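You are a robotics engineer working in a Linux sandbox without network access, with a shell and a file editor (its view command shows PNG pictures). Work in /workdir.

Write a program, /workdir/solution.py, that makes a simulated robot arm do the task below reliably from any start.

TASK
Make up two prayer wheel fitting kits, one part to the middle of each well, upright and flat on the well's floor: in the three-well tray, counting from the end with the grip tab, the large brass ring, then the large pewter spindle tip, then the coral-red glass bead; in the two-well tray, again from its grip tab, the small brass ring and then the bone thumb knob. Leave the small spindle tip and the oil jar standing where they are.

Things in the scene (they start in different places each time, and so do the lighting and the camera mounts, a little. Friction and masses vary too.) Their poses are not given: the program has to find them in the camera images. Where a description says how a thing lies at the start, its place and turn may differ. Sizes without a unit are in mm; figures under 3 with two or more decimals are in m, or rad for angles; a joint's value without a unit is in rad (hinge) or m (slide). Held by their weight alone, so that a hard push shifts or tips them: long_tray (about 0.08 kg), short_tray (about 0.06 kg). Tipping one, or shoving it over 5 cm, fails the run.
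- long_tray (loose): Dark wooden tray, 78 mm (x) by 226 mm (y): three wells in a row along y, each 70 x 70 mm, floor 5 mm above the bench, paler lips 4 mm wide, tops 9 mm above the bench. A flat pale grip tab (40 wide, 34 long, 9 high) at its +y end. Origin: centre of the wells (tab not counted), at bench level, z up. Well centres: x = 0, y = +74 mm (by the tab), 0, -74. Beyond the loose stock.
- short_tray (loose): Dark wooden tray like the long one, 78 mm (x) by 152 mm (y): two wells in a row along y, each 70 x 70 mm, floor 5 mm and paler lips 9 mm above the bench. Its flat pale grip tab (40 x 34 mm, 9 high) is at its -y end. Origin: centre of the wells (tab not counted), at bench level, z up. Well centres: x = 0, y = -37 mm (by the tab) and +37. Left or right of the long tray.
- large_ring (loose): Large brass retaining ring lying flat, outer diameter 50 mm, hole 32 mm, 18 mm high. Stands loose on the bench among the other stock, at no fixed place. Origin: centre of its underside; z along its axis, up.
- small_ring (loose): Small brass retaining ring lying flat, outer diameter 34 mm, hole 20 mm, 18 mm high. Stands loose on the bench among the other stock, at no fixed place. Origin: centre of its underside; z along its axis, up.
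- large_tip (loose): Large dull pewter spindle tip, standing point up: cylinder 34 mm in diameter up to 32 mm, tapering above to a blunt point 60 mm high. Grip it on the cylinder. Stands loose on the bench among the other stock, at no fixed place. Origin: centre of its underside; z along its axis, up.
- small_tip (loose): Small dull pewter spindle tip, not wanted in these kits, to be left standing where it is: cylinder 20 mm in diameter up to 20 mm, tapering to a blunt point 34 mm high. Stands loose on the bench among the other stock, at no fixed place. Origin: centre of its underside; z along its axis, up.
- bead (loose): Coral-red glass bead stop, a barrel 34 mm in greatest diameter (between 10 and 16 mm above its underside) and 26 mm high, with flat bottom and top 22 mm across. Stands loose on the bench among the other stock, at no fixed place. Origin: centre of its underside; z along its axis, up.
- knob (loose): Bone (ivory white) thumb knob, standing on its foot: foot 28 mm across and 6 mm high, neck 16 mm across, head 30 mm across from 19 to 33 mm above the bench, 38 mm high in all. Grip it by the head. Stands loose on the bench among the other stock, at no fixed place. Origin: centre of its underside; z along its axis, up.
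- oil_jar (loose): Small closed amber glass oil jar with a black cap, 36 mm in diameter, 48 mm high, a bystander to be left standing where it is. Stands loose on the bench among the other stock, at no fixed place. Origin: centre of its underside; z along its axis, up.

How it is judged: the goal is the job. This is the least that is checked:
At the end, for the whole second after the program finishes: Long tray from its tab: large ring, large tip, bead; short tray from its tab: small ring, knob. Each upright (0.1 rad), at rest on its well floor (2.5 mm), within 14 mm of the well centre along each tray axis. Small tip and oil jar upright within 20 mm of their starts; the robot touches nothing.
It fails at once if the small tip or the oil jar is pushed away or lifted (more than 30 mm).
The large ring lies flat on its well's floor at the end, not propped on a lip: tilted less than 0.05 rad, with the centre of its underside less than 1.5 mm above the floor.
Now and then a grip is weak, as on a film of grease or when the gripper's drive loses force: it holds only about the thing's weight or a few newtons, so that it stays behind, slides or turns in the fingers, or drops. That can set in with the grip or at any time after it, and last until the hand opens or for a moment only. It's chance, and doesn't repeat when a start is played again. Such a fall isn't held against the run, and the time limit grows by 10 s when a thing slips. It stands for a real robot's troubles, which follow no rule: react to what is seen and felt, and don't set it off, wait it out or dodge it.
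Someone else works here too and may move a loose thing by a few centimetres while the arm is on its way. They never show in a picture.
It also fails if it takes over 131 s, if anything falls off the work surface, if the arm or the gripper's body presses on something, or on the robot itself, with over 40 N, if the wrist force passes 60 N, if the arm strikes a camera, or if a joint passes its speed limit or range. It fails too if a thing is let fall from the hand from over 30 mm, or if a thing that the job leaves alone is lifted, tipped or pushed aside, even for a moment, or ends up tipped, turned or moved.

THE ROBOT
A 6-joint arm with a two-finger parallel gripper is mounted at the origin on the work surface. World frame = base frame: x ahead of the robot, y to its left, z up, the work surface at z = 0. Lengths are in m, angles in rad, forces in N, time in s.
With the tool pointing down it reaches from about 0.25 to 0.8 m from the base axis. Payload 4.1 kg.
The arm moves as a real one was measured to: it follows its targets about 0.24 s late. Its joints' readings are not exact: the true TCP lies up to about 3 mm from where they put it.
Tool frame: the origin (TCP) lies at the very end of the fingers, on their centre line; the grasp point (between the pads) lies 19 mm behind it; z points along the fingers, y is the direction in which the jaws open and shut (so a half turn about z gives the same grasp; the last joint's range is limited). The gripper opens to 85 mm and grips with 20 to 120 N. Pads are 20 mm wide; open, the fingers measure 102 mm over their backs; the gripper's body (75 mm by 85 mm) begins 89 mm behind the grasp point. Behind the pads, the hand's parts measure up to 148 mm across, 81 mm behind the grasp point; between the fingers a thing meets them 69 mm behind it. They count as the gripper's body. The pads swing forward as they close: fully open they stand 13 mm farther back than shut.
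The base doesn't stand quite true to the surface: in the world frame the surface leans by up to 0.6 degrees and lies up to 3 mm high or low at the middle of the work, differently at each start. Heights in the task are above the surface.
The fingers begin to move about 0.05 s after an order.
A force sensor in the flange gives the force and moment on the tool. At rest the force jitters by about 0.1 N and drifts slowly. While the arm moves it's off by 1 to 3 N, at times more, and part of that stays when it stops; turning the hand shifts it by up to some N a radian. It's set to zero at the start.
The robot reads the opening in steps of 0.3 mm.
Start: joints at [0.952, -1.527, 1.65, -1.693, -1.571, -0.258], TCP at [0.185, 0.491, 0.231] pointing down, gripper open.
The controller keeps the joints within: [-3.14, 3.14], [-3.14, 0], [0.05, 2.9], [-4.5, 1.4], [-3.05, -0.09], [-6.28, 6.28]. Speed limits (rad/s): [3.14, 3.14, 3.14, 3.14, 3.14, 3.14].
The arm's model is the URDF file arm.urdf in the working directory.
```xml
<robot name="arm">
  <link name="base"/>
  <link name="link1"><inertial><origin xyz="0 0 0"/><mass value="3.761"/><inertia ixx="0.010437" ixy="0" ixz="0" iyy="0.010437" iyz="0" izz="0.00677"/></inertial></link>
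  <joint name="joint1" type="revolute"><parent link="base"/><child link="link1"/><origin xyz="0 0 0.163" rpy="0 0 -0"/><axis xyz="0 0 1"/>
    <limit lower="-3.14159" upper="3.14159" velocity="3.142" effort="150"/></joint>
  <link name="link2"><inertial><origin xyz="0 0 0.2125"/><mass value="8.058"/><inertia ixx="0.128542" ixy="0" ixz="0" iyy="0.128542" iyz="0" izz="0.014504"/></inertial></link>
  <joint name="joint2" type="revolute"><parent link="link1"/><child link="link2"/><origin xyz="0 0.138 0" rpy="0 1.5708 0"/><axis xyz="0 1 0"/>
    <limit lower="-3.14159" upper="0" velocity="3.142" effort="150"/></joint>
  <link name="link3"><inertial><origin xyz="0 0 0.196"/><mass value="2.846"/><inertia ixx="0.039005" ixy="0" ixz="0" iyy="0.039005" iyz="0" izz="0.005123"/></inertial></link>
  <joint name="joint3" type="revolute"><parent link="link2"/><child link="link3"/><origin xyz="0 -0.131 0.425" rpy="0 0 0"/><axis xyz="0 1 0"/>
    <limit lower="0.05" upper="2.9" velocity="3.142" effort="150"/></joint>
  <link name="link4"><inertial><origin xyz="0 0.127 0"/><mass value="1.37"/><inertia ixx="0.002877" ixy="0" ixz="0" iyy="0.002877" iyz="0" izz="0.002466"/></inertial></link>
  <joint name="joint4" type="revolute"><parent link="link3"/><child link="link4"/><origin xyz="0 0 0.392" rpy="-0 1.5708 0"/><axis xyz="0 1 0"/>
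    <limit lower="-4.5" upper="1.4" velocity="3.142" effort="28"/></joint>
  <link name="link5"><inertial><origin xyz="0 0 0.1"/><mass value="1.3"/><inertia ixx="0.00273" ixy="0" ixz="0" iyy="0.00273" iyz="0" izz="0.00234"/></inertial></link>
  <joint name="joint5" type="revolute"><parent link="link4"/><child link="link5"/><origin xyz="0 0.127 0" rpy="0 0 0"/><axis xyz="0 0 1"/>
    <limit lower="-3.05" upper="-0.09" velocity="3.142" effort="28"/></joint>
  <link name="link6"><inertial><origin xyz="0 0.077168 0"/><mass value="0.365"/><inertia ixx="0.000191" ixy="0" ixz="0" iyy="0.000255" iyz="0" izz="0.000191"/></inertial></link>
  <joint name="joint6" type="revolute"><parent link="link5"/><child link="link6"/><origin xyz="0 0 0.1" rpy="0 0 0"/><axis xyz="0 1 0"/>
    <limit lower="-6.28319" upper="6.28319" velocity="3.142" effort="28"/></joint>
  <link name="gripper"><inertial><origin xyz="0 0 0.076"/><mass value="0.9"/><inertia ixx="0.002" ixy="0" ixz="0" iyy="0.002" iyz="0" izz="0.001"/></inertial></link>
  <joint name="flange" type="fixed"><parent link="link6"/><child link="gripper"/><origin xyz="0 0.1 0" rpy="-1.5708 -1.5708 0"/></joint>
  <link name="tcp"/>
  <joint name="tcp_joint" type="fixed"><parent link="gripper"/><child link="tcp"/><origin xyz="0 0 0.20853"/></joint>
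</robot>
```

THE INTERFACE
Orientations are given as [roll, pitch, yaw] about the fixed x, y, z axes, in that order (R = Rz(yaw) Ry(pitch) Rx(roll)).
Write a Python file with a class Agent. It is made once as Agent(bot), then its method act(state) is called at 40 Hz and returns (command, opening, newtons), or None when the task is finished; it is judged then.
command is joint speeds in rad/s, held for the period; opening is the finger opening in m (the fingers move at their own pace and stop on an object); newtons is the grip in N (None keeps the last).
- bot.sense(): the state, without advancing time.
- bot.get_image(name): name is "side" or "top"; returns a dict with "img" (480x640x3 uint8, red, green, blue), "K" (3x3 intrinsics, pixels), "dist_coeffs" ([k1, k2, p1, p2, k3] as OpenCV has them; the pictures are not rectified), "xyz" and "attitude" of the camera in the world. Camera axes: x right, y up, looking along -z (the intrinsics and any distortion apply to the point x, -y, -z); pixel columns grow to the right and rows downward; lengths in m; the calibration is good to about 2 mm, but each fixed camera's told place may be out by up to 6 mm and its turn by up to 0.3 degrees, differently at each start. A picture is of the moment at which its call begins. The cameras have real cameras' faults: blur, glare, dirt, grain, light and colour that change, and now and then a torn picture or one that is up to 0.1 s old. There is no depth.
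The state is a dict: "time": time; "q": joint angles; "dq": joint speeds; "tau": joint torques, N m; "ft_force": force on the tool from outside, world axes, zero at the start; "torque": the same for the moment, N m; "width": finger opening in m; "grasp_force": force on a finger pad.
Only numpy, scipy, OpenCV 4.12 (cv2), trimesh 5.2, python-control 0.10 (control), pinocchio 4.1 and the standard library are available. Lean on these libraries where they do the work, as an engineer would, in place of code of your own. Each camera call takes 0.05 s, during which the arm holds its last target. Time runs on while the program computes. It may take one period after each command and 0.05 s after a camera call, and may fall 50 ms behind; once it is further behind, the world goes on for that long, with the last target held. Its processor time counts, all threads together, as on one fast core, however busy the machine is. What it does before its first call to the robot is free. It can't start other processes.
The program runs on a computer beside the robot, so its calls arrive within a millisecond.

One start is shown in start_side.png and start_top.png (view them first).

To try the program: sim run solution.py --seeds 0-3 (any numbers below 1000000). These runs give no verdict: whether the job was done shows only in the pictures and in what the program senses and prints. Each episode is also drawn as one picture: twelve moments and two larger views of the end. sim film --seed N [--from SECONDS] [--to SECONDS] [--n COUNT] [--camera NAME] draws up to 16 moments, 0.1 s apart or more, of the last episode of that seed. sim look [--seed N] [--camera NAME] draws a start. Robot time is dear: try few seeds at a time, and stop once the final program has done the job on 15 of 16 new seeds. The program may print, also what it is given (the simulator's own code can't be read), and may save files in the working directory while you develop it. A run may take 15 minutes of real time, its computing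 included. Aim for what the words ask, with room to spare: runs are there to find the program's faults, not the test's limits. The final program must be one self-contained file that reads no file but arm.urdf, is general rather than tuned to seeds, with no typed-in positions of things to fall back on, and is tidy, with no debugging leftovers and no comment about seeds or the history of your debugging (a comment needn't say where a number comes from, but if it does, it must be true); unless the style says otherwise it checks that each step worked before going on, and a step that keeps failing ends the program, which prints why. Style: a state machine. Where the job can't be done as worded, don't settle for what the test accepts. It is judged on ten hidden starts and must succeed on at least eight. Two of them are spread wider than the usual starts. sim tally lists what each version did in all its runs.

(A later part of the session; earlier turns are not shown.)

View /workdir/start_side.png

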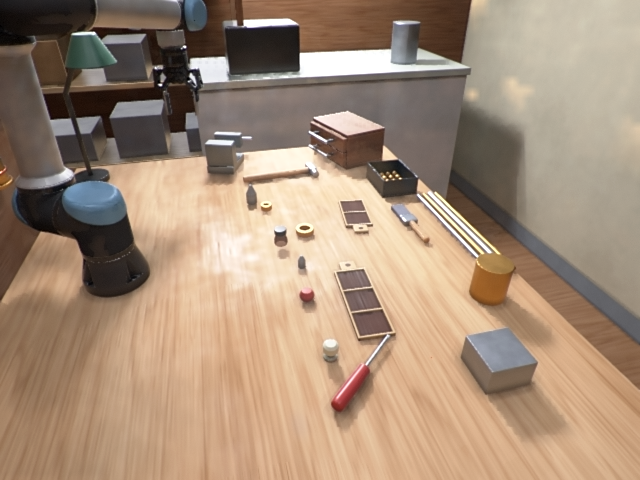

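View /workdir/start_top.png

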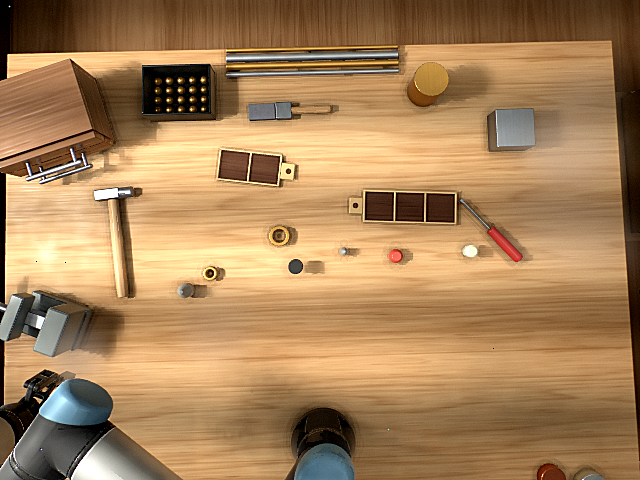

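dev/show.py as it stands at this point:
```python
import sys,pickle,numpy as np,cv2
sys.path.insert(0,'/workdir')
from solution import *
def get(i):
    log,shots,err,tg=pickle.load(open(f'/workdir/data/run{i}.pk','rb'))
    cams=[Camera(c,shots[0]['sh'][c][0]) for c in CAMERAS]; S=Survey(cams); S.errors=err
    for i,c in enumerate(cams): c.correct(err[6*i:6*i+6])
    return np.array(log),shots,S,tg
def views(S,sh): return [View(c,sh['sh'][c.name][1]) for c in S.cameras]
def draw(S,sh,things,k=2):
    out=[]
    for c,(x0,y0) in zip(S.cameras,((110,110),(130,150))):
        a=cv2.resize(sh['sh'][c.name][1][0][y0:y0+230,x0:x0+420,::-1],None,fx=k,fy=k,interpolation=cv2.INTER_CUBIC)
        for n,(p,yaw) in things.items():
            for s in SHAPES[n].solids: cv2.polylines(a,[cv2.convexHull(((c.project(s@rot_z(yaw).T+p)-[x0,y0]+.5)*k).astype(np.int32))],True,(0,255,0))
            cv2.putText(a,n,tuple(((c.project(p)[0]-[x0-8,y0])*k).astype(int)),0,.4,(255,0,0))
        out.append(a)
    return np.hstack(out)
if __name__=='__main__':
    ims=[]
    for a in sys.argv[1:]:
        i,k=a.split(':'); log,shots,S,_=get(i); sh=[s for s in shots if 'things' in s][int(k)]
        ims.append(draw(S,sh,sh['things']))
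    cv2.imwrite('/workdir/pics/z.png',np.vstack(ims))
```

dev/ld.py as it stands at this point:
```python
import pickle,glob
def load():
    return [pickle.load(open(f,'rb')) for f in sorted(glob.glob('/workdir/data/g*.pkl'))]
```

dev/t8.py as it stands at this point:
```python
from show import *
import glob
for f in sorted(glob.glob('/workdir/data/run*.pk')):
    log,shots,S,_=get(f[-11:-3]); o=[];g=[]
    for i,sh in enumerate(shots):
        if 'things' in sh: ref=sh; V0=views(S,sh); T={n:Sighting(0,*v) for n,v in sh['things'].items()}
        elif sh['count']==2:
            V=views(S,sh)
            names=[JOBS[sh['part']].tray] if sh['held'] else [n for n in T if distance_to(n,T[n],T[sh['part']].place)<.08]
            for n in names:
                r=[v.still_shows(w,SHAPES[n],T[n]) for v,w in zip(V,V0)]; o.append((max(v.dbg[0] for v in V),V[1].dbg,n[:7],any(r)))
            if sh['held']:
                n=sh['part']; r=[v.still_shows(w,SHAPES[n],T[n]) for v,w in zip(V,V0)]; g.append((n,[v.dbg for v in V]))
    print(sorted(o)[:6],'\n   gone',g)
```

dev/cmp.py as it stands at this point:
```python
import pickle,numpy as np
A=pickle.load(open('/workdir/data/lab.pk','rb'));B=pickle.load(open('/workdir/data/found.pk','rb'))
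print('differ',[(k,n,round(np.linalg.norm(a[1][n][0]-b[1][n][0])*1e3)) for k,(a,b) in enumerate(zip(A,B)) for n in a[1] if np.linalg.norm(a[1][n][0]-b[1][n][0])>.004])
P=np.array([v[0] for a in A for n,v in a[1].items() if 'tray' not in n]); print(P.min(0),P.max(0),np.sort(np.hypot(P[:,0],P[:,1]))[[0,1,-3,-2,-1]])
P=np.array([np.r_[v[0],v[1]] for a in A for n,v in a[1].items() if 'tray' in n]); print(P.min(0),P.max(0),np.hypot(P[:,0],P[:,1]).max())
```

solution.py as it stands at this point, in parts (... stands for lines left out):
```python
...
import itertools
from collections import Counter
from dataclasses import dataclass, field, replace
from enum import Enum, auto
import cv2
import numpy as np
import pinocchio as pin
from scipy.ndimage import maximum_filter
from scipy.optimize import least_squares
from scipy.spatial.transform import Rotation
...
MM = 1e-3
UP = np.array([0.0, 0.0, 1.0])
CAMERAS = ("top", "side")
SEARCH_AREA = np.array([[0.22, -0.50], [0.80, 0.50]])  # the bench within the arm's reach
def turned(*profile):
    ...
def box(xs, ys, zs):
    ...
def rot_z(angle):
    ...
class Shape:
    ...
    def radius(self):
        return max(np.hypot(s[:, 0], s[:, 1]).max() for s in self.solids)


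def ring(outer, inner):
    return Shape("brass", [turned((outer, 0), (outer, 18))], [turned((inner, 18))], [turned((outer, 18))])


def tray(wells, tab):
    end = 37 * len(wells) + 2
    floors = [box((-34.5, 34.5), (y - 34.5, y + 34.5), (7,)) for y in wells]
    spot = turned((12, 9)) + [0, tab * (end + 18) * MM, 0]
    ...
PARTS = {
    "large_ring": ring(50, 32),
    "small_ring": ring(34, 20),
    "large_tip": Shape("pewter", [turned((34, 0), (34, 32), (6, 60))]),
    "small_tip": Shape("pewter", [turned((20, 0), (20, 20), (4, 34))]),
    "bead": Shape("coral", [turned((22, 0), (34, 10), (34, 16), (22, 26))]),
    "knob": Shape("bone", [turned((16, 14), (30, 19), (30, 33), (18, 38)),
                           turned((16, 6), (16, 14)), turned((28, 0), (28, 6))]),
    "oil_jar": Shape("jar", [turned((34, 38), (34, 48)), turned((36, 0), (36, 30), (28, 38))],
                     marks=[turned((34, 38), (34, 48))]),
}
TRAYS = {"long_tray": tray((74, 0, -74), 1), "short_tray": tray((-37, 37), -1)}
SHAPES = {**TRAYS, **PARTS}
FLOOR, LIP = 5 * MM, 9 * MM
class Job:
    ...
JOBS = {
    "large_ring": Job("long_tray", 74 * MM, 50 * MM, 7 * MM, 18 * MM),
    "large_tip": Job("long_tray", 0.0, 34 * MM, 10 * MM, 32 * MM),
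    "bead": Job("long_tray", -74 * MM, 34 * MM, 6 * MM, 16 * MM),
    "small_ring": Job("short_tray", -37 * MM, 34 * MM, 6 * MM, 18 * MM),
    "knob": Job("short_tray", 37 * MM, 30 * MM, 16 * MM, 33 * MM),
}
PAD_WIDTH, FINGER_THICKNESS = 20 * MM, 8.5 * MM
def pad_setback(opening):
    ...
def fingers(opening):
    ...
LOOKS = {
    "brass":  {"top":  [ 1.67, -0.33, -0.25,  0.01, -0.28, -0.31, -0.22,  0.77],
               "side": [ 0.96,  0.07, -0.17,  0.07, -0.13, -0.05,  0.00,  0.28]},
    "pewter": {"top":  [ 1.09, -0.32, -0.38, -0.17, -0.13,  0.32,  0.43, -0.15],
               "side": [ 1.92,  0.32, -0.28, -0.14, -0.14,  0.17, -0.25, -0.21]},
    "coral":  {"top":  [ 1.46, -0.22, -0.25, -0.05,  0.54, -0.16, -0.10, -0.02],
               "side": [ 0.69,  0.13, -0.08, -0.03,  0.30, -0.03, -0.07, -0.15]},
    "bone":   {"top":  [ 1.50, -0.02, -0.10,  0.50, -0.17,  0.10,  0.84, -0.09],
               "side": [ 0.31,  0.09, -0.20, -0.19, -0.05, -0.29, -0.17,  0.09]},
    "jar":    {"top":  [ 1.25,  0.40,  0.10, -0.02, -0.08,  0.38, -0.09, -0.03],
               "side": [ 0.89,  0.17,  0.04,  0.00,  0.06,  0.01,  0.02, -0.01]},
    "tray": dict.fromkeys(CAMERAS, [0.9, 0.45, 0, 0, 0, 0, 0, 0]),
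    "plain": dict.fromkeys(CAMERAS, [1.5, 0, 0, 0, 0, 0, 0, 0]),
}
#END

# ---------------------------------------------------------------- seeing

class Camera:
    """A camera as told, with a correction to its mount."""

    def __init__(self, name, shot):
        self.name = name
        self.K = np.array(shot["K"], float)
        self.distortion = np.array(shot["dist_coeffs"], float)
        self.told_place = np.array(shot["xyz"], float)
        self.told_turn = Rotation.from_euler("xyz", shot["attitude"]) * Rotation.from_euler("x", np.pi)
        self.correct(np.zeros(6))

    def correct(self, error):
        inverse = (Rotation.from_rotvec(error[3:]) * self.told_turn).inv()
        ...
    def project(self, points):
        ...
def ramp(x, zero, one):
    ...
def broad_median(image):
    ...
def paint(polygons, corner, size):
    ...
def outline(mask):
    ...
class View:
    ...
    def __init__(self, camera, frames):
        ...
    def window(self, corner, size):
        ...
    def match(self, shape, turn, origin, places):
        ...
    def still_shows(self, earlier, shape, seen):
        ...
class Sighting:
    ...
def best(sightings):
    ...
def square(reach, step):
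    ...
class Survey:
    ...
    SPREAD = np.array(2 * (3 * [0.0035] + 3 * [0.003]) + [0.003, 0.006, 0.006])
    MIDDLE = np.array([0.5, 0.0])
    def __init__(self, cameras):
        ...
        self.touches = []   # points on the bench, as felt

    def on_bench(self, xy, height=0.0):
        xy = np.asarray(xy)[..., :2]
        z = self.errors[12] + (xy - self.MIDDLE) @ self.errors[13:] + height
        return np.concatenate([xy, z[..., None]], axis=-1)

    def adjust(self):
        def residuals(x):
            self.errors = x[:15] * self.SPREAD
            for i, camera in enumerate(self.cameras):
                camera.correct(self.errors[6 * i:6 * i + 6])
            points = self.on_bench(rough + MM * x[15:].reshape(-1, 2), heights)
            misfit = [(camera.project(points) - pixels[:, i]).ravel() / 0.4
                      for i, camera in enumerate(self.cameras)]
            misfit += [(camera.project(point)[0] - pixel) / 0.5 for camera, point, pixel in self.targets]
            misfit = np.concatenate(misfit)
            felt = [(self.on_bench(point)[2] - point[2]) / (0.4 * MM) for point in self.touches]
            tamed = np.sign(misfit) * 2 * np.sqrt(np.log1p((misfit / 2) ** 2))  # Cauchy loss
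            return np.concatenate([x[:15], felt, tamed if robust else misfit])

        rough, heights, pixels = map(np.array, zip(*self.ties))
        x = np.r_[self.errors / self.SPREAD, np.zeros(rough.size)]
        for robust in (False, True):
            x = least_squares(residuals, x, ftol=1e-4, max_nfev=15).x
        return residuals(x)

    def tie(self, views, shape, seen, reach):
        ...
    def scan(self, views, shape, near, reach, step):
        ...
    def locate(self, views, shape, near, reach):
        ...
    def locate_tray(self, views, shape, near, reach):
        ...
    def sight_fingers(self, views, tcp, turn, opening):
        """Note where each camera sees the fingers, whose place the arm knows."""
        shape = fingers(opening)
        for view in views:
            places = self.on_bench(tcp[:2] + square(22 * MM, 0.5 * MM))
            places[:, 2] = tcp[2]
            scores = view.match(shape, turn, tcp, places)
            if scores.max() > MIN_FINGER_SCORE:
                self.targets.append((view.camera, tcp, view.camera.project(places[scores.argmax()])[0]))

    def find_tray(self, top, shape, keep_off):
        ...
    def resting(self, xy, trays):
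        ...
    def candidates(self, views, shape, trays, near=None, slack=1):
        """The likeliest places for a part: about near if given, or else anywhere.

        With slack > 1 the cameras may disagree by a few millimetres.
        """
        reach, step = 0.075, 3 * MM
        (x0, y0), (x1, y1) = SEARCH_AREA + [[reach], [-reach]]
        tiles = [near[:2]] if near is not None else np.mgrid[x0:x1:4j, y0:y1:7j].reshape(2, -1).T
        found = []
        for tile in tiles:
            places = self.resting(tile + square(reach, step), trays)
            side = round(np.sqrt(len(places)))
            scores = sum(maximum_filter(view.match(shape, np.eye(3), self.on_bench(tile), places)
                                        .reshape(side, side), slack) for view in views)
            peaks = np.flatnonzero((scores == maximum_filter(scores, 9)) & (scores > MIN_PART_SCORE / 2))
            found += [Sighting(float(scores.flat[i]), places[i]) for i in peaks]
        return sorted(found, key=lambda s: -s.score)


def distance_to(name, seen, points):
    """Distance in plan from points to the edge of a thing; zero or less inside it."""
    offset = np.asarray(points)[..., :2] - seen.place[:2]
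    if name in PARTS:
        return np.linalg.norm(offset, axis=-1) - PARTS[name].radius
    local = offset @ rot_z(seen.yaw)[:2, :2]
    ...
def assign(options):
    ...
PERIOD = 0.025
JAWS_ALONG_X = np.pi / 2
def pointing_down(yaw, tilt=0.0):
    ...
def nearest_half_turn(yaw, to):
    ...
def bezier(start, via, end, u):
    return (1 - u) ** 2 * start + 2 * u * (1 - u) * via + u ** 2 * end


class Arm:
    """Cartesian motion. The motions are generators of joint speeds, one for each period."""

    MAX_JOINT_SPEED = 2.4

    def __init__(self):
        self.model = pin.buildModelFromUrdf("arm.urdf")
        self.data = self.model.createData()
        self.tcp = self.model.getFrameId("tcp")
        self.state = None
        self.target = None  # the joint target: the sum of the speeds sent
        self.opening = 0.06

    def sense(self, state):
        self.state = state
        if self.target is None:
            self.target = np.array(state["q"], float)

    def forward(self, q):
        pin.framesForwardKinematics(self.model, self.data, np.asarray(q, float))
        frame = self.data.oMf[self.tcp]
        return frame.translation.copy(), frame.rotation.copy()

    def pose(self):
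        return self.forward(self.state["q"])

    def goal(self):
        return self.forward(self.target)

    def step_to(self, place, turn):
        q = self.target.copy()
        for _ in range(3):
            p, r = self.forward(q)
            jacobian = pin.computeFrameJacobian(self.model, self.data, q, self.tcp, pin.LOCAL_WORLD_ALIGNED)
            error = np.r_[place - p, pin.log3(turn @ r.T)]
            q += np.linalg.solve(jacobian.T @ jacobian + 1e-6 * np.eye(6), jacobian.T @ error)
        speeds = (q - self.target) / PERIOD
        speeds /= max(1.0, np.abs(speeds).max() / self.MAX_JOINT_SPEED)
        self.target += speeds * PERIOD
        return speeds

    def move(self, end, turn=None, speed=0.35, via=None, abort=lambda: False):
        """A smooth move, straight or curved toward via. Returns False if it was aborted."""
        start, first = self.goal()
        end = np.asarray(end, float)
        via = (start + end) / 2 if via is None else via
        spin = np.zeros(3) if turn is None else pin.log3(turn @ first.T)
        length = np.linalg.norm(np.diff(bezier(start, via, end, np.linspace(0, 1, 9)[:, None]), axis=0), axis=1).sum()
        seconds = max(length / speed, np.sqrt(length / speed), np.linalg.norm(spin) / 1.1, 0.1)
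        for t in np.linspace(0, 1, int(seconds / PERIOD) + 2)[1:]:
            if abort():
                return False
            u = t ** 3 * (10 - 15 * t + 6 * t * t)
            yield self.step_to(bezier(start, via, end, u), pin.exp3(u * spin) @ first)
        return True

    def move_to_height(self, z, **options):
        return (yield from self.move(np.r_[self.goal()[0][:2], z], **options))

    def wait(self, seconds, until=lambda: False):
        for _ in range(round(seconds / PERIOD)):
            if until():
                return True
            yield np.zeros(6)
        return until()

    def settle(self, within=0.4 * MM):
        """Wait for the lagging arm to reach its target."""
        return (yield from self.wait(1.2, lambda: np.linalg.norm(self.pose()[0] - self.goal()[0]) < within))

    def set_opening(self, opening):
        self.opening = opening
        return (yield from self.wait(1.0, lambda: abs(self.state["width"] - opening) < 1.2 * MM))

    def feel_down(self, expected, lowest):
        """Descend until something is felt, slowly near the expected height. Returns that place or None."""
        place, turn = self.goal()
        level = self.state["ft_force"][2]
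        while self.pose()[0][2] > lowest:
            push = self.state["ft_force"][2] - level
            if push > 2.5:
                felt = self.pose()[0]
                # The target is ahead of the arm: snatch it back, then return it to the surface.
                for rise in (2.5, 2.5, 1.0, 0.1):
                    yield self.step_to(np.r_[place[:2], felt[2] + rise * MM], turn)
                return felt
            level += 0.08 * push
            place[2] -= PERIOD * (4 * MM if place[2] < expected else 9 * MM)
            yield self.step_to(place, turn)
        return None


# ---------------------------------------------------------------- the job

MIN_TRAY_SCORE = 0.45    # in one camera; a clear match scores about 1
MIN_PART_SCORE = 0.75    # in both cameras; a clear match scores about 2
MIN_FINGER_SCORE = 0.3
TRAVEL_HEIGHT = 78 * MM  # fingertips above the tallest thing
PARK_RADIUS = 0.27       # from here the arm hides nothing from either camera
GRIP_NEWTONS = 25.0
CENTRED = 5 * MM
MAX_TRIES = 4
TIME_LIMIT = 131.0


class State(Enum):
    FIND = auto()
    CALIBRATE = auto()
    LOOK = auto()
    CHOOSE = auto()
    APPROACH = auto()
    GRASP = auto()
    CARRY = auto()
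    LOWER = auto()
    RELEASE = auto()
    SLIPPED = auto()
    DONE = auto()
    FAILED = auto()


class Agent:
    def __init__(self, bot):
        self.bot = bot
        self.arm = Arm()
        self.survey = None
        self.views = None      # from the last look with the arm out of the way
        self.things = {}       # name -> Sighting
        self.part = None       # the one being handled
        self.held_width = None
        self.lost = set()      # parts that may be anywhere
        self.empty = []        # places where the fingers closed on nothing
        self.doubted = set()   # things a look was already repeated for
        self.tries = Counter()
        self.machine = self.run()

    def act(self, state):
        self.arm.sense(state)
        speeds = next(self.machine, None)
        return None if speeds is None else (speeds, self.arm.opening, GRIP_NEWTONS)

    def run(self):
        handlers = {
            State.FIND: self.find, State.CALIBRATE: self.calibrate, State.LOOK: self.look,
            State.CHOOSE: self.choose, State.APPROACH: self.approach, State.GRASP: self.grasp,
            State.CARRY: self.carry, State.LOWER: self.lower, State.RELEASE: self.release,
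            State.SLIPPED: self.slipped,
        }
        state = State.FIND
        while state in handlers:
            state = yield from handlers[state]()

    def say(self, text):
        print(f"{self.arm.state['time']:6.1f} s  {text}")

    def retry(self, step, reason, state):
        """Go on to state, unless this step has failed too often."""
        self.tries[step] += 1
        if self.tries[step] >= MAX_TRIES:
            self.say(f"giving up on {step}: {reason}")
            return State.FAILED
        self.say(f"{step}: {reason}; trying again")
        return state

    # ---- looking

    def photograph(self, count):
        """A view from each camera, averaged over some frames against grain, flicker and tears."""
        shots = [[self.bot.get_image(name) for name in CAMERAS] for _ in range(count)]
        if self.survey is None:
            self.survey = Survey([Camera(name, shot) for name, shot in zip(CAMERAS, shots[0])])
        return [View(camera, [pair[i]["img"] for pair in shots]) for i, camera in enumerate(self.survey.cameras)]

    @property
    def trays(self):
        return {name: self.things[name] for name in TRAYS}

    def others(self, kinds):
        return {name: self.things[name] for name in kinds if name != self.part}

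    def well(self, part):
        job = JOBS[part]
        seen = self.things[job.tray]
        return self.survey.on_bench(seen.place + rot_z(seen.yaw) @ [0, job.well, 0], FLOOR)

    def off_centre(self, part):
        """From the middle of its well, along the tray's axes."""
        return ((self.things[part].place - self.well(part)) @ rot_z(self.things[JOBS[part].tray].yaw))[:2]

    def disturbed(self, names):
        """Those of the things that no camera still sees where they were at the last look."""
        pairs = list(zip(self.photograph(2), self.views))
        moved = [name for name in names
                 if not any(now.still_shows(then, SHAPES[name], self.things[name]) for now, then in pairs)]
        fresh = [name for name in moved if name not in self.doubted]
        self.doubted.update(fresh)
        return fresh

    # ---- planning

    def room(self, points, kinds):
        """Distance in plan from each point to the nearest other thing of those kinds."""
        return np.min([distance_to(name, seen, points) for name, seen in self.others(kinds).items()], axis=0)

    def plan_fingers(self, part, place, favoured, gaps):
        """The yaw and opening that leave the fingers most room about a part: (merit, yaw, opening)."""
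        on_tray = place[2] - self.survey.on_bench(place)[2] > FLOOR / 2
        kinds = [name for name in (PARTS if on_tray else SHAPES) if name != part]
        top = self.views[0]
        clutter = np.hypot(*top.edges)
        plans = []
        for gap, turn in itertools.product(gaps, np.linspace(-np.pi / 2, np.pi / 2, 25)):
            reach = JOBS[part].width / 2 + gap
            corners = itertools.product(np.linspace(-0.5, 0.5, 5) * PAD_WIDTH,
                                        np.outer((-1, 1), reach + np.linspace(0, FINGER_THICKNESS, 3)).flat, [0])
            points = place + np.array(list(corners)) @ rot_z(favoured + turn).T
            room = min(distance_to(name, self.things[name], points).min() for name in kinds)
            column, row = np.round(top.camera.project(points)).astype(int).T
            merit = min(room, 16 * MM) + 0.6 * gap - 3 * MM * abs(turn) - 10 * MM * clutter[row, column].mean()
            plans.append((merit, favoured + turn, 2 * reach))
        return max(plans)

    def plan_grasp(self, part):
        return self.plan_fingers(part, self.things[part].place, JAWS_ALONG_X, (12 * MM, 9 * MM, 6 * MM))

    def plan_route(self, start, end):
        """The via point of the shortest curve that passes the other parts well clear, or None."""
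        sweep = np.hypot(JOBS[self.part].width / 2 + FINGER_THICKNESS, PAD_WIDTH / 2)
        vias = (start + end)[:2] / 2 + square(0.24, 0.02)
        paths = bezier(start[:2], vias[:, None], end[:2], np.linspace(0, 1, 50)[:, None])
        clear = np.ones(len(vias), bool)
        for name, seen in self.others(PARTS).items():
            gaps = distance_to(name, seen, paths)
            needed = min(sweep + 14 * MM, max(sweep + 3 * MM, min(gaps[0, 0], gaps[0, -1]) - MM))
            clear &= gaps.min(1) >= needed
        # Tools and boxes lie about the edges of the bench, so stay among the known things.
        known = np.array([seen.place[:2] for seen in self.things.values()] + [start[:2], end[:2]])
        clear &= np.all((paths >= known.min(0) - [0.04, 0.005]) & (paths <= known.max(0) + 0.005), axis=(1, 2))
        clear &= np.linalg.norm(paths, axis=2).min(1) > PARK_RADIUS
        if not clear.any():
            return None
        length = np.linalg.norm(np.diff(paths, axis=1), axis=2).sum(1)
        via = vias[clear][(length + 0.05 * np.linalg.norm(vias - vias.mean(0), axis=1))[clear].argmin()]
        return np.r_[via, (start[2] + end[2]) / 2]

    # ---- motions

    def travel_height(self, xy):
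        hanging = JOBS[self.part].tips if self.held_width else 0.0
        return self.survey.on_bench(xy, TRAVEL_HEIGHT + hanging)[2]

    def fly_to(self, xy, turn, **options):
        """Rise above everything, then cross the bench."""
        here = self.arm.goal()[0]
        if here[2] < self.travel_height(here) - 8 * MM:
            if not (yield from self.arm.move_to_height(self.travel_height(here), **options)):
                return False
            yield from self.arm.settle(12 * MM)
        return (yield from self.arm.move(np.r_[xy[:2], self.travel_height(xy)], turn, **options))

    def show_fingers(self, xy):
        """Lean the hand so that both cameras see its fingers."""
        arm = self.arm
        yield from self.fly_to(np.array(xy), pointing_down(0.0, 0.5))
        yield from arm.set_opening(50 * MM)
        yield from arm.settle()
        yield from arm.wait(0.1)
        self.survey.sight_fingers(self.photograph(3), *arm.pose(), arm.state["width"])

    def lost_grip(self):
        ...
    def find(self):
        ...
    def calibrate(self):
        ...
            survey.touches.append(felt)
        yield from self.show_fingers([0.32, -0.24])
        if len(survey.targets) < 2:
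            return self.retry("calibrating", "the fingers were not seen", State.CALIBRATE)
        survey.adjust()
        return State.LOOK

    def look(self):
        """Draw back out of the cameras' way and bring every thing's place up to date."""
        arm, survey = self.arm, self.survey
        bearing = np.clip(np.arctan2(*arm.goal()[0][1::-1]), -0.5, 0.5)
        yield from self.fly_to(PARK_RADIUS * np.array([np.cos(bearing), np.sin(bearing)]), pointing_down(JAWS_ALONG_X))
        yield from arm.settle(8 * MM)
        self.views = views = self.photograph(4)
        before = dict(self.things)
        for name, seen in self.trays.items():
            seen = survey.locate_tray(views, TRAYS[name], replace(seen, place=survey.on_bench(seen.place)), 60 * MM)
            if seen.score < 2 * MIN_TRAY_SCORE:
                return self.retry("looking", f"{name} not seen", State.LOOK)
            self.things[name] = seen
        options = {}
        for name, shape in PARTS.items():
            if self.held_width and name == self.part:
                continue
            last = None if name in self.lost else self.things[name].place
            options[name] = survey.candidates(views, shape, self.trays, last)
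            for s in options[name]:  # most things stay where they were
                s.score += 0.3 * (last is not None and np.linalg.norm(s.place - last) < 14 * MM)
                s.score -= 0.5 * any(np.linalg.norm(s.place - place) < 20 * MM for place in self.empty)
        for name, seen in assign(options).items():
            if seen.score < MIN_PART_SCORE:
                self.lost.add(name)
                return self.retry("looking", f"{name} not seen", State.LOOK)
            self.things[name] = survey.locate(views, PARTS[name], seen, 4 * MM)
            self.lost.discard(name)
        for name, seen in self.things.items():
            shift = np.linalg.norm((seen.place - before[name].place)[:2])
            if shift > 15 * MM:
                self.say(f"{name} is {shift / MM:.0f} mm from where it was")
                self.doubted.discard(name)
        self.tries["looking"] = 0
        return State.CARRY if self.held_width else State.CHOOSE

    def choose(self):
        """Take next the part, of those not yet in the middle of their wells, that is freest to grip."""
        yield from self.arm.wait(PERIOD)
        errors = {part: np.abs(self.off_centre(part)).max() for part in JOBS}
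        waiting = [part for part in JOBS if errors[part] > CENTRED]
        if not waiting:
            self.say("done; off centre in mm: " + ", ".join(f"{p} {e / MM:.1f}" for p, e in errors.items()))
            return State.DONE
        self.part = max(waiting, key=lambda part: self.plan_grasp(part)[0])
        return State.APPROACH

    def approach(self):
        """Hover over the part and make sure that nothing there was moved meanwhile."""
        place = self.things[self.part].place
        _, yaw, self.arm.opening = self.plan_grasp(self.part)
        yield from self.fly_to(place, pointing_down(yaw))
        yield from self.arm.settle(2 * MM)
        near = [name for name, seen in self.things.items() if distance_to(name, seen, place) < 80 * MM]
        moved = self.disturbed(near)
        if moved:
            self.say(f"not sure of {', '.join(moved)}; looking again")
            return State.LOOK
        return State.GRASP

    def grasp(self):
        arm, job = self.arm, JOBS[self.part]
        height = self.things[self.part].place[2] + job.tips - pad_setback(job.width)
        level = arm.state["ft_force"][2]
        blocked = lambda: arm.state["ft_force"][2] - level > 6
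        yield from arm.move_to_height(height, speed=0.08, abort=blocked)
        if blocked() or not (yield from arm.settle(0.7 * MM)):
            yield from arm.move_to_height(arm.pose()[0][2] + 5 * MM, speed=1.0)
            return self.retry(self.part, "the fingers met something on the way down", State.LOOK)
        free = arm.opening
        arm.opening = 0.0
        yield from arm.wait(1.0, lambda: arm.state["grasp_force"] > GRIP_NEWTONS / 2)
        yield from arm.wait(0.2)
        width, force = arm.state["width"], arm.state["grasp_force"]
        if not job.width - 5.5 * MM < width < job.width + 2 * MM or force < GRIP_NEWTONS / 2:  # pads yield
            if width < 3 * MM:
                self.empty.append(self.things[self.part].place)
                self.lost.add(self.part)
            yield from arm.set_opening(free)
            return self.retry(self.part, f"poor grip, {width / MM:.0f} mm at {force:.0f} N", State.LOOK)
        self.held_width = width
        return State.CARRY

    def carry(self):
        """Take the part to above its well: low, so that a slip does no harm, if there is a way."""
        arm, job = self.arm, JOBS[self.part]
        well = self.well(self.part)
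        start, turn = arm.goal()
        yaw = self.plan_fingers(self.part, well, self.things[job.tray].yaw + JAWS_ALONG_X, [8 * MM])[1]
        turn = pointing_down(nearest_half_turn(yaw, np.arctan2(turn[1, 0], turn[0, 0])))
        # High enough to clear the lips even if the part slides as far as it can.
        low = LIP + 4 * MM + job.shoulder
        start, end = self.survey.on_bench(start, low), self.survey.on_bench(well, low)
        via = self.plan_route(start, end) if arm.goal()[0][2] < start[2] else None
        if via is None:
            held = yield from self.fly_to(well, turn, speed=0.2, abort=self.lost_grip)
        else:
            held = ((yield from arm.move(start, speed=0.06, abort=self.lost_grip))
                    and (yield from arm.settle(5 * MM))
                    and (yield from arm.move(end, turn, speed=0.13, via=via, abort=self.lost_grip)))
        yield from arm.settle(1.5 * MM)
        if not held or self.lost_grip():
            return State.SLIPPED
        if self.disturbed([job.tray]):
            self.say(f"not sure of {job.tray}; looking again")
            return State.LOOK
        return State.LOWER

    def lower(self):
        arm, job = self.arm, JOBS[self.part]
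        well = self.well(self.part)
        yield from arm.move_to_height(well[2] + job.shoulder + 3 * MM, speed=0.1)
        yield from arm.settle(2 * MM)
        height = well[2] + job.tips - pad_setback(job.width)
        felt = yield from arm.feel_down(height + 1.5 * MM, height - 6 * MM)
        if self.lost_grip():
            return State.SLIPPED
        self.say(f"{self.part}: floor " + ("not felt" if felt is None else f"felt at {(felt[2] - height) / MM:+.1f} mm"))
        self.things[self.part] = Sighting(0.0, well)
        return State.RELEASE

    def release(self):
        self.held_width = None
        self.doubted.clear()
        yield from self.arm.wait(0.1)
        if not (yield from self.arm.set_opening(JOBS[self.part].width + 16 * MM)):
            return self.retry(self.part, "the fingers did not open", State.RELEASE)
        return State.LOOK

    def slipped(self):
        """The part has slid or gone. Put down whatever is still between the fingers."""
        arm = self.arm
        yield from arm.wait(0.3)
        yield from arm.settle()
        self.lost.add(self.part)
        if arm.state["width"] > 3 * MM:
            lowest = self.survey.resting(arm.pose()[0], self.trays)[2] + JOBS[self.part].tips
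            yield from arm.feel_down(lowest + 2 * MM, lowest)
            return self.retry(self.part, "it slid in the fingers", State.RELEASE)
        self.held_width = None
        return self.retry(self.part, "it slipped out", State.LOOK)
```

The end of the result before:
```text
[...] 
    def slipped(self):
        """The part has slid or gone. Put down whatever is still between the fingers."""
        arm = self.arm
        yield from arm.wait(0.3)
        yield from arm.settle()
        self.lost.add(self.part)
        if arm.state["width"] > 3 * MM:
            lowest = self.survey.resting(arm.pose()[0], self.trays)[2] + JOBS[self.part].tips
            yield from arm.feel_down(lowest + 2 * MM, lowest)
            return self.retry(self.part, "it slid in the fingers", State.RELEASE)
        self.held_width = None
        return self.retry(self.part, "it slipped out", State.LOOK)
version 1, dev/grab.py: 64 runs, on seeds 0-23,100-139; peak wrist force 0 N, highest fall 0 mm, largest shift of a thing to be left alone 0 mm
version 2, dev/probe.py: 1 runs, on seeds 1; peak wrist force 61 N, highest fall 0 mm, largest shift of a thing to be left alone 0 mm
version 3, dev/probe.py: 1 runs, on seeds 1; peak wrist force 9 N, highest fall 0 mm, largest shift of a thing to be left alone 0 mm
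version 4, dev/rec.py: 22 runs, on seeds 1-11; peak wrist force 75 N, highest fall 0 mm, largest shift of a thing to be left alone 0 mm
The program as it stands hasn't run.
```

```bash
cd /workdir; cp solution.py dev/v1.py; python3 - <<'E'
s=open('solution.py').read()
def rep(a,b):
    global s
    assert s.count(a)==1,a
    s=s.replace(a,b)
def between(a,b,new):
    global s
    i=s.index(a); j=s.index(b,i); s=s[:i]+new+s[j:]
rep('''for s in self.solids)
''','''for s in self.solids)

    @property
    def height(self):
        return max(s[:, 2].max() for s in self.solids)

    def on_its_side(self):
        """The same thing lying along x, about its middle."""
        turn = Rotation.from_euler("y", np.pi / 2)
        return Shape(self.material, [turn.apply(s) + [-self.height / 2, 0, self.radius] for s in self.solids])
''')
rep('''
#LOOKS
''','''

# How much each cue counts toward a match, by material and camera. The first is the outline; the
# rest are contrasts with the surround: dark, black, bright, red, dull grey, pale grey, yellow.
# The parts' weights were fitted by logistic regression to pictures of this bench.
''')
rep("}\n#END\n","}\n\n")
rep('''        return sorted(found, key=lambda s: -s.score)
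''','''        return sorted(found, key=lambda s: -s.score)

    def has_toppled(self, views, shape, seen):
        """Whether a part looks clearly more like lying there than standing."""
        lying = shape.on_its_side()
        rival = best(self.scan(views, lying, replace(seen, yaw=yaw), 18 * MM, 2 * MM)
                     for yaw in np.arange(0, 2 * np.pi, np.pi / 6))
        return rival.score > seen.score + TOPPLED_MARGIN
''')
between("MIN_TRAY_SCORE = 0.45","TRAVEL_HEIGHT","")
rep('''# ---------------------------------------------------------------- seeing

''','''# ---------------------------------------------------------------- seeing

MIN_TRAY_SCORE = 0.45  # in one camera; a clear match scores about 1
MIN_PART_SCORE = 0.6   # in both cameras; a clear match scores about 2
MIN_FINGER_SCORE = 0.3
TOPPLED_MARGIN = 0.15


''')
rep("TIME_LIMIT = 131.0\n","TIME_LIMIT = 131.0\nSECONDS_PER_PART = 15.0\n")
rep("        self.lost = set() ","        self.placed = set()    # parts that have been released in their wells\n        self.lost = set() ")
between("    def plan_route(","    # ---- motions",'''    def plan_route(self, part, start, end):
        """A short curve for carrying a part past the others: (whether it clears them all, via point)."""
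        sweep = np.hypot(JOBS[part].width / 2 + FINGER_THICKNESS, PAD_WIDTH / 2)
        start, end = start[:2], end[:2]
        bends = square(0.24, 0.02)
        vias = (start + end) / 2 + bends
        paths = bezier(start, vias[:, None], end, np.linspace(0, 1, 50)[:, None])
        shortfall = np.zeros(len(vias))
        for name in PARTS.keys() - {part}:
            gaps = distance_to(name, self.things[name], paths)
            at_ends = min(gaps[0, 0], gaps[0, -1])
            wanted = np.clip(at_ends - MM, sweep + 3 * MM, sweep + 14 * MM)
            shortfall += np.maximum(wanted - gaps.min(1), 0)
        # Tools and boxes lie about the edges of the bench, so stay among the known things.
        known = np.array([seen.place[:2] for seen in self.things.values()] + [start, end])
        allowed = np.all((paths >= known.min(0) - [0.04, 0.005]) & (paths <= known.max(0) + 0.005), axis=(1, 2))
        allowed &= np.linalg.norm(paths, axis=2).min(1) > PARK_RADIUS - 5 * MM
        allowed |= ~bends.any(1)
        length = np.linalg.norm(np.diff(paths, axis=1), axis=2).sum(1)
        cost = length + 0.05 * np.linalg.norm(bends, axis=1) + (shortfall > 0) + 20 * shortfall
        choice = np.where(allowed, cost, np.inf).argmin()
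        return shortfall[choice] == 0, vias[choice]

    def well_is_free(self, part):
        well = self.well(part)
        return all(distance_to(name, self.things[name], well) > JOBS[part].width / 2 + 5 * MM
                   for name in PARTS.keys() - {part})

    def ease(self, part):
        """How good a part is to take next: new to its well, free to grip, with a clear way there."""
        clear, _ = self.plan_route(part, self.things[part].place, self.well(part))
        return part not in self.placed, self.plan_grasp(part)[0] + 6 * MM * clear

''')
between("    def room(","    def plan_fingers",'''    def room(self, points, names):
        """Distance in plan from each point to the nearest of the named things."""
        return np.min([distance_to(name, self.things[name], points) for name in names], axis=0)

''')
between("    def others(","    def well(","")
rep("kinds = [name for name in (PARTS if on_tray else SHAPES) if name != part]","obstacles = (PARTS if on_tray else SHAPES).keys() - {part}")
rep("min(distance_to(name, self.things[name], points).min() for name in kinds)","self.room(points, obstacles).min()")
between("    def look(","    def approach(",'''    def look(self):
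        """Draw back out of the cameras' way and bring every thing's place up to date."""
        arm, survey = self.arm, self.survey
        x, y, _ = arm.goal()[0]
        bearing = np.clip(np.arctan2(y, x), -0.5, 0.5)
        yield from self.fly_to(rot_z(bearing) @ [PARK_RADIUS, 0, 0], pointing_down(JAWS_ALONG_X))
        yield from arm.settle(8 * MM)
        self.views = views = self.photograph(4)
        before = dict(self.things)
        for name, seen in self.trays.items():
            seen = survey.locate_tray(views, TRAYS[name], replace(seen, place=survey.on_bench(seen.place)), 60 * MM)
            if seen.score < 2 * MIN_TRAY_SCORE:
                return self.retry("looking", f"{name} not seen", State.LOOK)
            self.things[name] = seen
        loose = [name for name in PARTS if not (self.held_width and name == self.part)]
        for name, seen in assign({name: self.options(name) for name in loose}).items():
            if seen.score < MIN_PART_SCORE:
                self.lost.add(name)
                return self.retry("looking", f"{name} not seen", State.LOOK)
            self.things[name] = seen = survey.locate(views, PARTS[name], seen, 4 * MM)
            self.lost.discard(name)
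            if name == self.part and survey.has_toppled(views, PARTS[name], seen):
                return self.retry("looking", f"{name} lies on its side and cannot be stood up", State.LOOK)
        for name, seen in self.things.items():
            shift = np.linalg.norm((seen.place - before[name].place)[:2])
            if shift > 14 * MM:
                self.say(f"{name} is {shift / MM:.0f} mm from where it was")
                self.doubted.discard(name)
        self.tries["looking"] = 0
        return State.CARRY if self.held_width else State.CHOOSE

    def choose(self):
        """Finish if every part is seen in the middle of its well, or else pick the next."""
        yield from self.arm.wait(PERIOD)
        errors = {part: np.abs(self.off_centre(part)).max() for part in JOBS}
        report = "off centre in mm: " + ", ".join(f"{part} {e / MM:.1f}" for part, e in errors.items())
        waiting = [part for part in JOBS if errors[part] > CENTRED]
        if not waiting:
            self.say(f"done; {report}")
            return State.DONE
        if self.placed.issuperset(waiting) and self.arm.state["time"] > TIME_LIMIT - SECONDS_PER_PART:
            self.say(f"giving up, no time to correct; {report}")
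            return State.FAILED
        ready = [part for part in waiting if self.well_is_free(part)]
        if not ready:
            return self.retry("choosing", f"something stands in the well of {waiting[0]}", State.LOOK)
        self.part = max(ready, key=self.ease)
        if self.part in self.placed:
            self.placed.remove(self.part)
            return self.retry(self.part, f"{errors[self.part] / MM:.0f} mm off centre", State.APPROACH)
        return State.APPROACH

''')
rep('''    def disturbed(self''','''    def options(self, part):
        """Where a part may be now, favouring where it last was."""
        last, lost = self.things[part].place, part in self.lost
        found = self.survey.candidates(self.views, PARTS[part], self.trays, None if lost else last)
        for seen in found:
            if np.linalg.norm((seen.place - last)[:2]) < (70 * MM if lost else 14 * MM):
                seen.score += 0.3
            if any(np.linalg.norm(seen.place - place) < 20 * MM for place in self.empty):
                seen.score -= 0.5
        return found

    def disturbed(self''')
rep('''"""Those of the things that no camera still sees where they were at the last look."""''','''"""Those of the things that no camera still sees where they were at the last look.

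        The hand may merely hide one, so each is reported once until it is seen to have moved.
        """''')
between("    def grasp(","    def release(",'''    def grasp(self):
        """Go down round the part, close, and check the grip's width and force."""
        arm, job = self.arm, JOBS[self.part]
        place, level = self.things[self.part].place, arm.state["ft_force"][2]

        def blocked():
            return arm.state["ft_force"][2] - level > 6

        yield from arm.move_to_height(place[2] + job.tips - pad_setback(job.width), speed=0.08, abort=blocked)
        yield from arm.wait(1.2, lambda: blocked() or arm.lag() < 0.7 * MM)
        if blocked():
            yield from arm.back_off()
            return self.retry(self.part, "the fingers met something on the way down", State.LOOK)
        free = arm.opening
        arm.opening = 0.0
        yield from arm.wait(1.0, lambda: arm.state["grasp_force"] > GRIP_NEWTONS / 2)
        yield from arm.wait(0.2)
        width, force = arm.state["width"], arm.state["grasp_force"]
        # The pads yield, so a good grip reads a little narrower than the part.
        if -5.5 * MM < width - job.width < 2 * MM and force > GRIP_NEWTONS / 2:
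            self.held_width = width
            return State.CARRY
        if width < 3 * MM:
            self.empty.append(place)
            self.lost.add(self.part)
        yield from arm.set_opening(free)
        return self.retry(self.part, f"poor grip, {width / MM:.0f} mm at {force:.0f} N", State.LOOK)

    def carry(self):
        """Take the part to above its well: low and round the others if there is a way, else over them."""
        arm, job = self.arm, JOBS[self.part]
        well = self.well(self.part)
        here, turn = arm.goal()
        yaw = self.plan_fingers(self.part, well, self.things[job.tray].yaw + JAWS_ALONG_X, [8 * MM])[1]
        turn = pointing_down(nearest_half_turn(yaw, np.arctan2(turn[1, 0], turn[0, 0])))
        clear, via = self.plan_route(self.part, here, well)
        # A part that slides must still clear the lips, and the fingers must clear one that falls.
        height = max(LIP + job.shoulder + 4 * MM, FLOOR + PARTS[self.part].height + 3 * MM)
        if not clear or here[2] > self.survey.on_bench(here, height)[2]:
            height = TRAVEL_HEIGHT + job.tips
        start, via, end = (self.survey.on_bench(xy, height) for xy in (here, via, well))
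        yield from arm.move(start, speed=0.07, abort=self.lost_grip)
        yield from arm.wait(1.2, lambda: self.lost_grip() or arm.lag() < 5 * MM)
        yield from arm.move(end, turn, speed=0.13, via=via, abort=self.lost_grip)
        yield from arm.wait(1.2, lambda: self.lost_grip() or arm.lag() < 1.5 * MM)
        if self.lost_grip():
            return State.SLIPPED
        if self.disturbed([job.tray]):
            self.say(f"not sure of {job.tray}; looking again")
            return State.LOOK
        return State.LOWER

    def lower(self):
        """Feel for the well's floor, from as high as a part that has slid could meet it."""
        arm, job = self.arm, JOBS[self.part]
        well = self.well(self.part)
        yield from arm.move_to_height(well[2] + job.shoulder + 3 * MM, speed=0.1, abort=self.lost_grip)
        yield from arm.settle(2 * MM)
        height = well[2] + job.tips - pad_setback(job.width)
        felt = None if self.lost_grip() else (yield from arm.feel_down(height + 1.5 * MM, height - 5 * MM))
        if self.lost_grip():
            return State.SLIPPED
        self.things[self.part] = Sighting(0.0, well)
        self.placed.add(self.part)
        if felt is None:
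            self.say(f"{self.part}: floor not felt; the next look will tell")
        else:
            self.say(f"{self.part}: floor felt {(felt[2] - height) / MM:+.1f} mm from where expected")
        return State.RELEASE

''')
rep('''        arm = self.arm
        yield from arm.wait(0.3)
        yield from arm.settle()
        self.lost.add(self.part)
''','''        arm = self.arm
        self.things[self.part] = Sighting(0.0, self.survey.resting(arm.pose()[0], self.trays))
        self.lost.add(self.part)
        yield from arm.wait(0.3)
        yield from arm.settle()
''')
rep('''    def step_to(self''','''    def lag(self):
        return np.linalg.norm(self.pose()[0] - self.goal()[0])

    def step_to(self''')
rep("lambda: np.linalg.norm(self.pose()[0] - self.goal()[0]) < within","lambda: self.lag() < within")
rep('''    def feel_down(self''','''    def back_off(self):
        """End a contact from above: the target is ahead of the arm, so snatch it back to the surface."""
        (x, y, _), turn = self.goal()
        z = self.pose()[0][2]
        for rise in (2.5, 2.5, 1.0, 0.1):
            yield self.step_to(np.array([x, y, z + rise * MM]), turn)

    def feel_down(self''')
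between("                # The target is ahead of the arm: snatch it back, then","                return felt","                yield from self.back_off()\n")
rep("            level += 0.08 * push\n","            level += 0.08 * push  # follow the sensor's drift\n")
between("    def fly_to(","    def show_fingers",'''    def fly_to(self, xy, turn):
        """Rise above everything, then cross the bench."""
        here = self.arm.goal()[0]
        if here[2] < self.travel_height(here) - 8 * MM:
            yield from self.arm.move_to_height(self.travel_height(here))
            yield from self.arm.settle(12 * MM)
        yield from self.arm.move(np.r_[xy[:2], self.travel_height(xy)], turn)

''')
rep('"""A smooth move, straight or curved toward via. Returns False if it was aborted."""','"""A smooth move, straight or curved toward via, that stops short once abort() holds."""')
rep("            if abort():\n                return False\n","            if abort():\n                return\n")
rep("pin.exp3(u * spin) @ first)\n        return True\n","pin.exp3(u * spin) @ first)\n")
rep("return (yield from self.move(np.r_[self.goal()[0][:2], z], **options))","yield from self.move(np.r_[self.goal()[0][:2], z], **options)")
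rep('''        places = self.on_bench(tcp[:2] + square(22 * MM, 0.5 * MM))
            places[:, 2] = tcp[2]
    '''.join(["    ",""]) if False else '''        for view in views:
            places = self.on_bench(tcp[:2] + square(22 * MM, 0.5 * MM))
            places[:, 2] = tcp[2]
''','''        places = tcp + np.pad(square(22 * MM, 0.5 * MM), ((0, 0), (0, 1)))
        for view in views:
''')
rep("        return residuals(x)\n","        residuals(x)  # leaves the cameras and the bench at the solution\n")
rep('''    def adjust(self):
''','''    def adjust(self):
        """Bundle adjustment of the mounts, the bench and the ties, each held near what was told."""
''')
open('solution.py','w').write(s)
r=open('dev/rec.py').read()
r=r[:r.index("    def plan_route")]+'''    def carry(s):
        if not s.plan_route(s.part,s.arm.goal()[0],s.well(s.part))[0]: print('   HIGH')
        return (yield from super().carry())
'''+r[r.index("    def act"):]
open('dev/rec.py','w').write(r)
E
cat > dev/t10.py <<'E'
from show import *
import glob,solution
from ld import load
R={}
def test(S,V,T,tag):
    for n in JOBS:
        seen=S.locate(V,PARTS[n],Sighting(0,T[n][0]),.004); ly=PARTS[n].on_its_side()
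        r=best(S.scan(V,ly,replace(seen,yaw=y),.018,.002) for y in np.arange(0,6.28,np.pi/6))
        R.setdefault((n,tag),[]).append(r.score-seen.score)
for f in sorted(glob.glob('/workdir/data/run*.pk')):
    log,shots,S,_=get(f[-11:-3]); sh=[s for s in shots if 'things' in s][-1]; test(S,views(S,sh),sh['things'],'end')
for d,(err,L) in zip(load(),pickle.load(open('/workdir/data/lab.pk','rb'))):
    cams=[Camera(c,d[0][c]) for c in CAMERAS]; S=Survey(cams); S.errors=err
    for i,c in enumerate(cams): c.correct(err[6*i:6*i+6])
    test(S,[View(c,[f[c.name]['img'] for f in d]) for c in cams],L,'start')
for k,v in R.items(): print(k,np.round(np.median(v),2),np.sort(v)[-4:].round(2))
E
python3 dev/t10.py; sim run dev/rec.py --seeds 6 | cut -c1-200
```

```text
('large_ring', 'end') -1.42 [-1.34 -1.21 -1.1  -1.01]
('large_tip', 'end') -0.88 [-0.66 -0.66 -0.49 -0.21]
('bead', 'end') -0.21 [-0.16 -0.16 -0.15 -0.08]
('small_ring', 'end') -0.93 [-0.83 -0.8  -0.79 -0.74]
('knob', 'end') -0.73 [-0.61 -0.54 -0.41 -0.34]
('large_ring', 'start') -1.26 [-1.03 -1.03 -1.02 -0.95]
('large_tip', 'start') -0.8 [-0.41 -0.35 -0.32 -0.3 ]
('bead', 'start') -0.21 [-0.12 -0.11 -0.05 -0.03]
('small_ring', 'start') -0.88 [-0.5  -0.49 -0.38 -0.31]
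('knob', 'start') -0.73 [-0.35 -0.33 -0.33 -0.19]
seed 6: ran (85.75 s, 3.98 s of it while the program computed)
  peaks (forces smoothed over 0.04 s; joint_speed as a share of its limit): {'wrist_N': 12.03, 'joint_speed': 0.62}
  printed:
    ID 43063177
       off {} 1.75 1.71 2.14 2.16 2.21 1.81 2.23 1.81 2.26
      33.3 s  large_tip: floor felt +0.2 mm from where expected
       off {'large_tip': [-0.8, 1.2]} 1.59 1.72 2.18 2.14 2.23 1.81 2.23 1.85 2.27
      46.4 s  small_ring: floor felt +0.5 mm from where expected
       off {'small_ring': [0.5, 0.3]} 1.63 1.68 2.21 2.17 2.28 1.86 2.24 1.84 1.95
      57.3 s  large_ring: floor felt +0.5 mm from where expected
       off {'large_ring': [-0.0, 0.8]} 1.53 1.68 2.52 2.09 2.40 1.88 2.25 1.86 2.24
      69.2 s  bead: floor felt +0.2 mm from where expected
       off {'bead': [1.2, 0.0]} 1.51 1.69 2.53 2.13 2.36 1.89 2.04 1.82 2.29
      81.7 s  knob: floor felt +0.1 mm from where expected
       off {'knob': [-0.3, 0.9]} 1.54 1.59 2.49 2.19 2.32 1.92 2.00 2.28 2.00
      84.5 s  done; off centre in mm: large_ring 0.8, large_tip 1.2, bead 0.8, small_ring 0.5, knob 0.9
seed 6 drawn, picture: /workdir/pics/film_89_6.png
1 run
```

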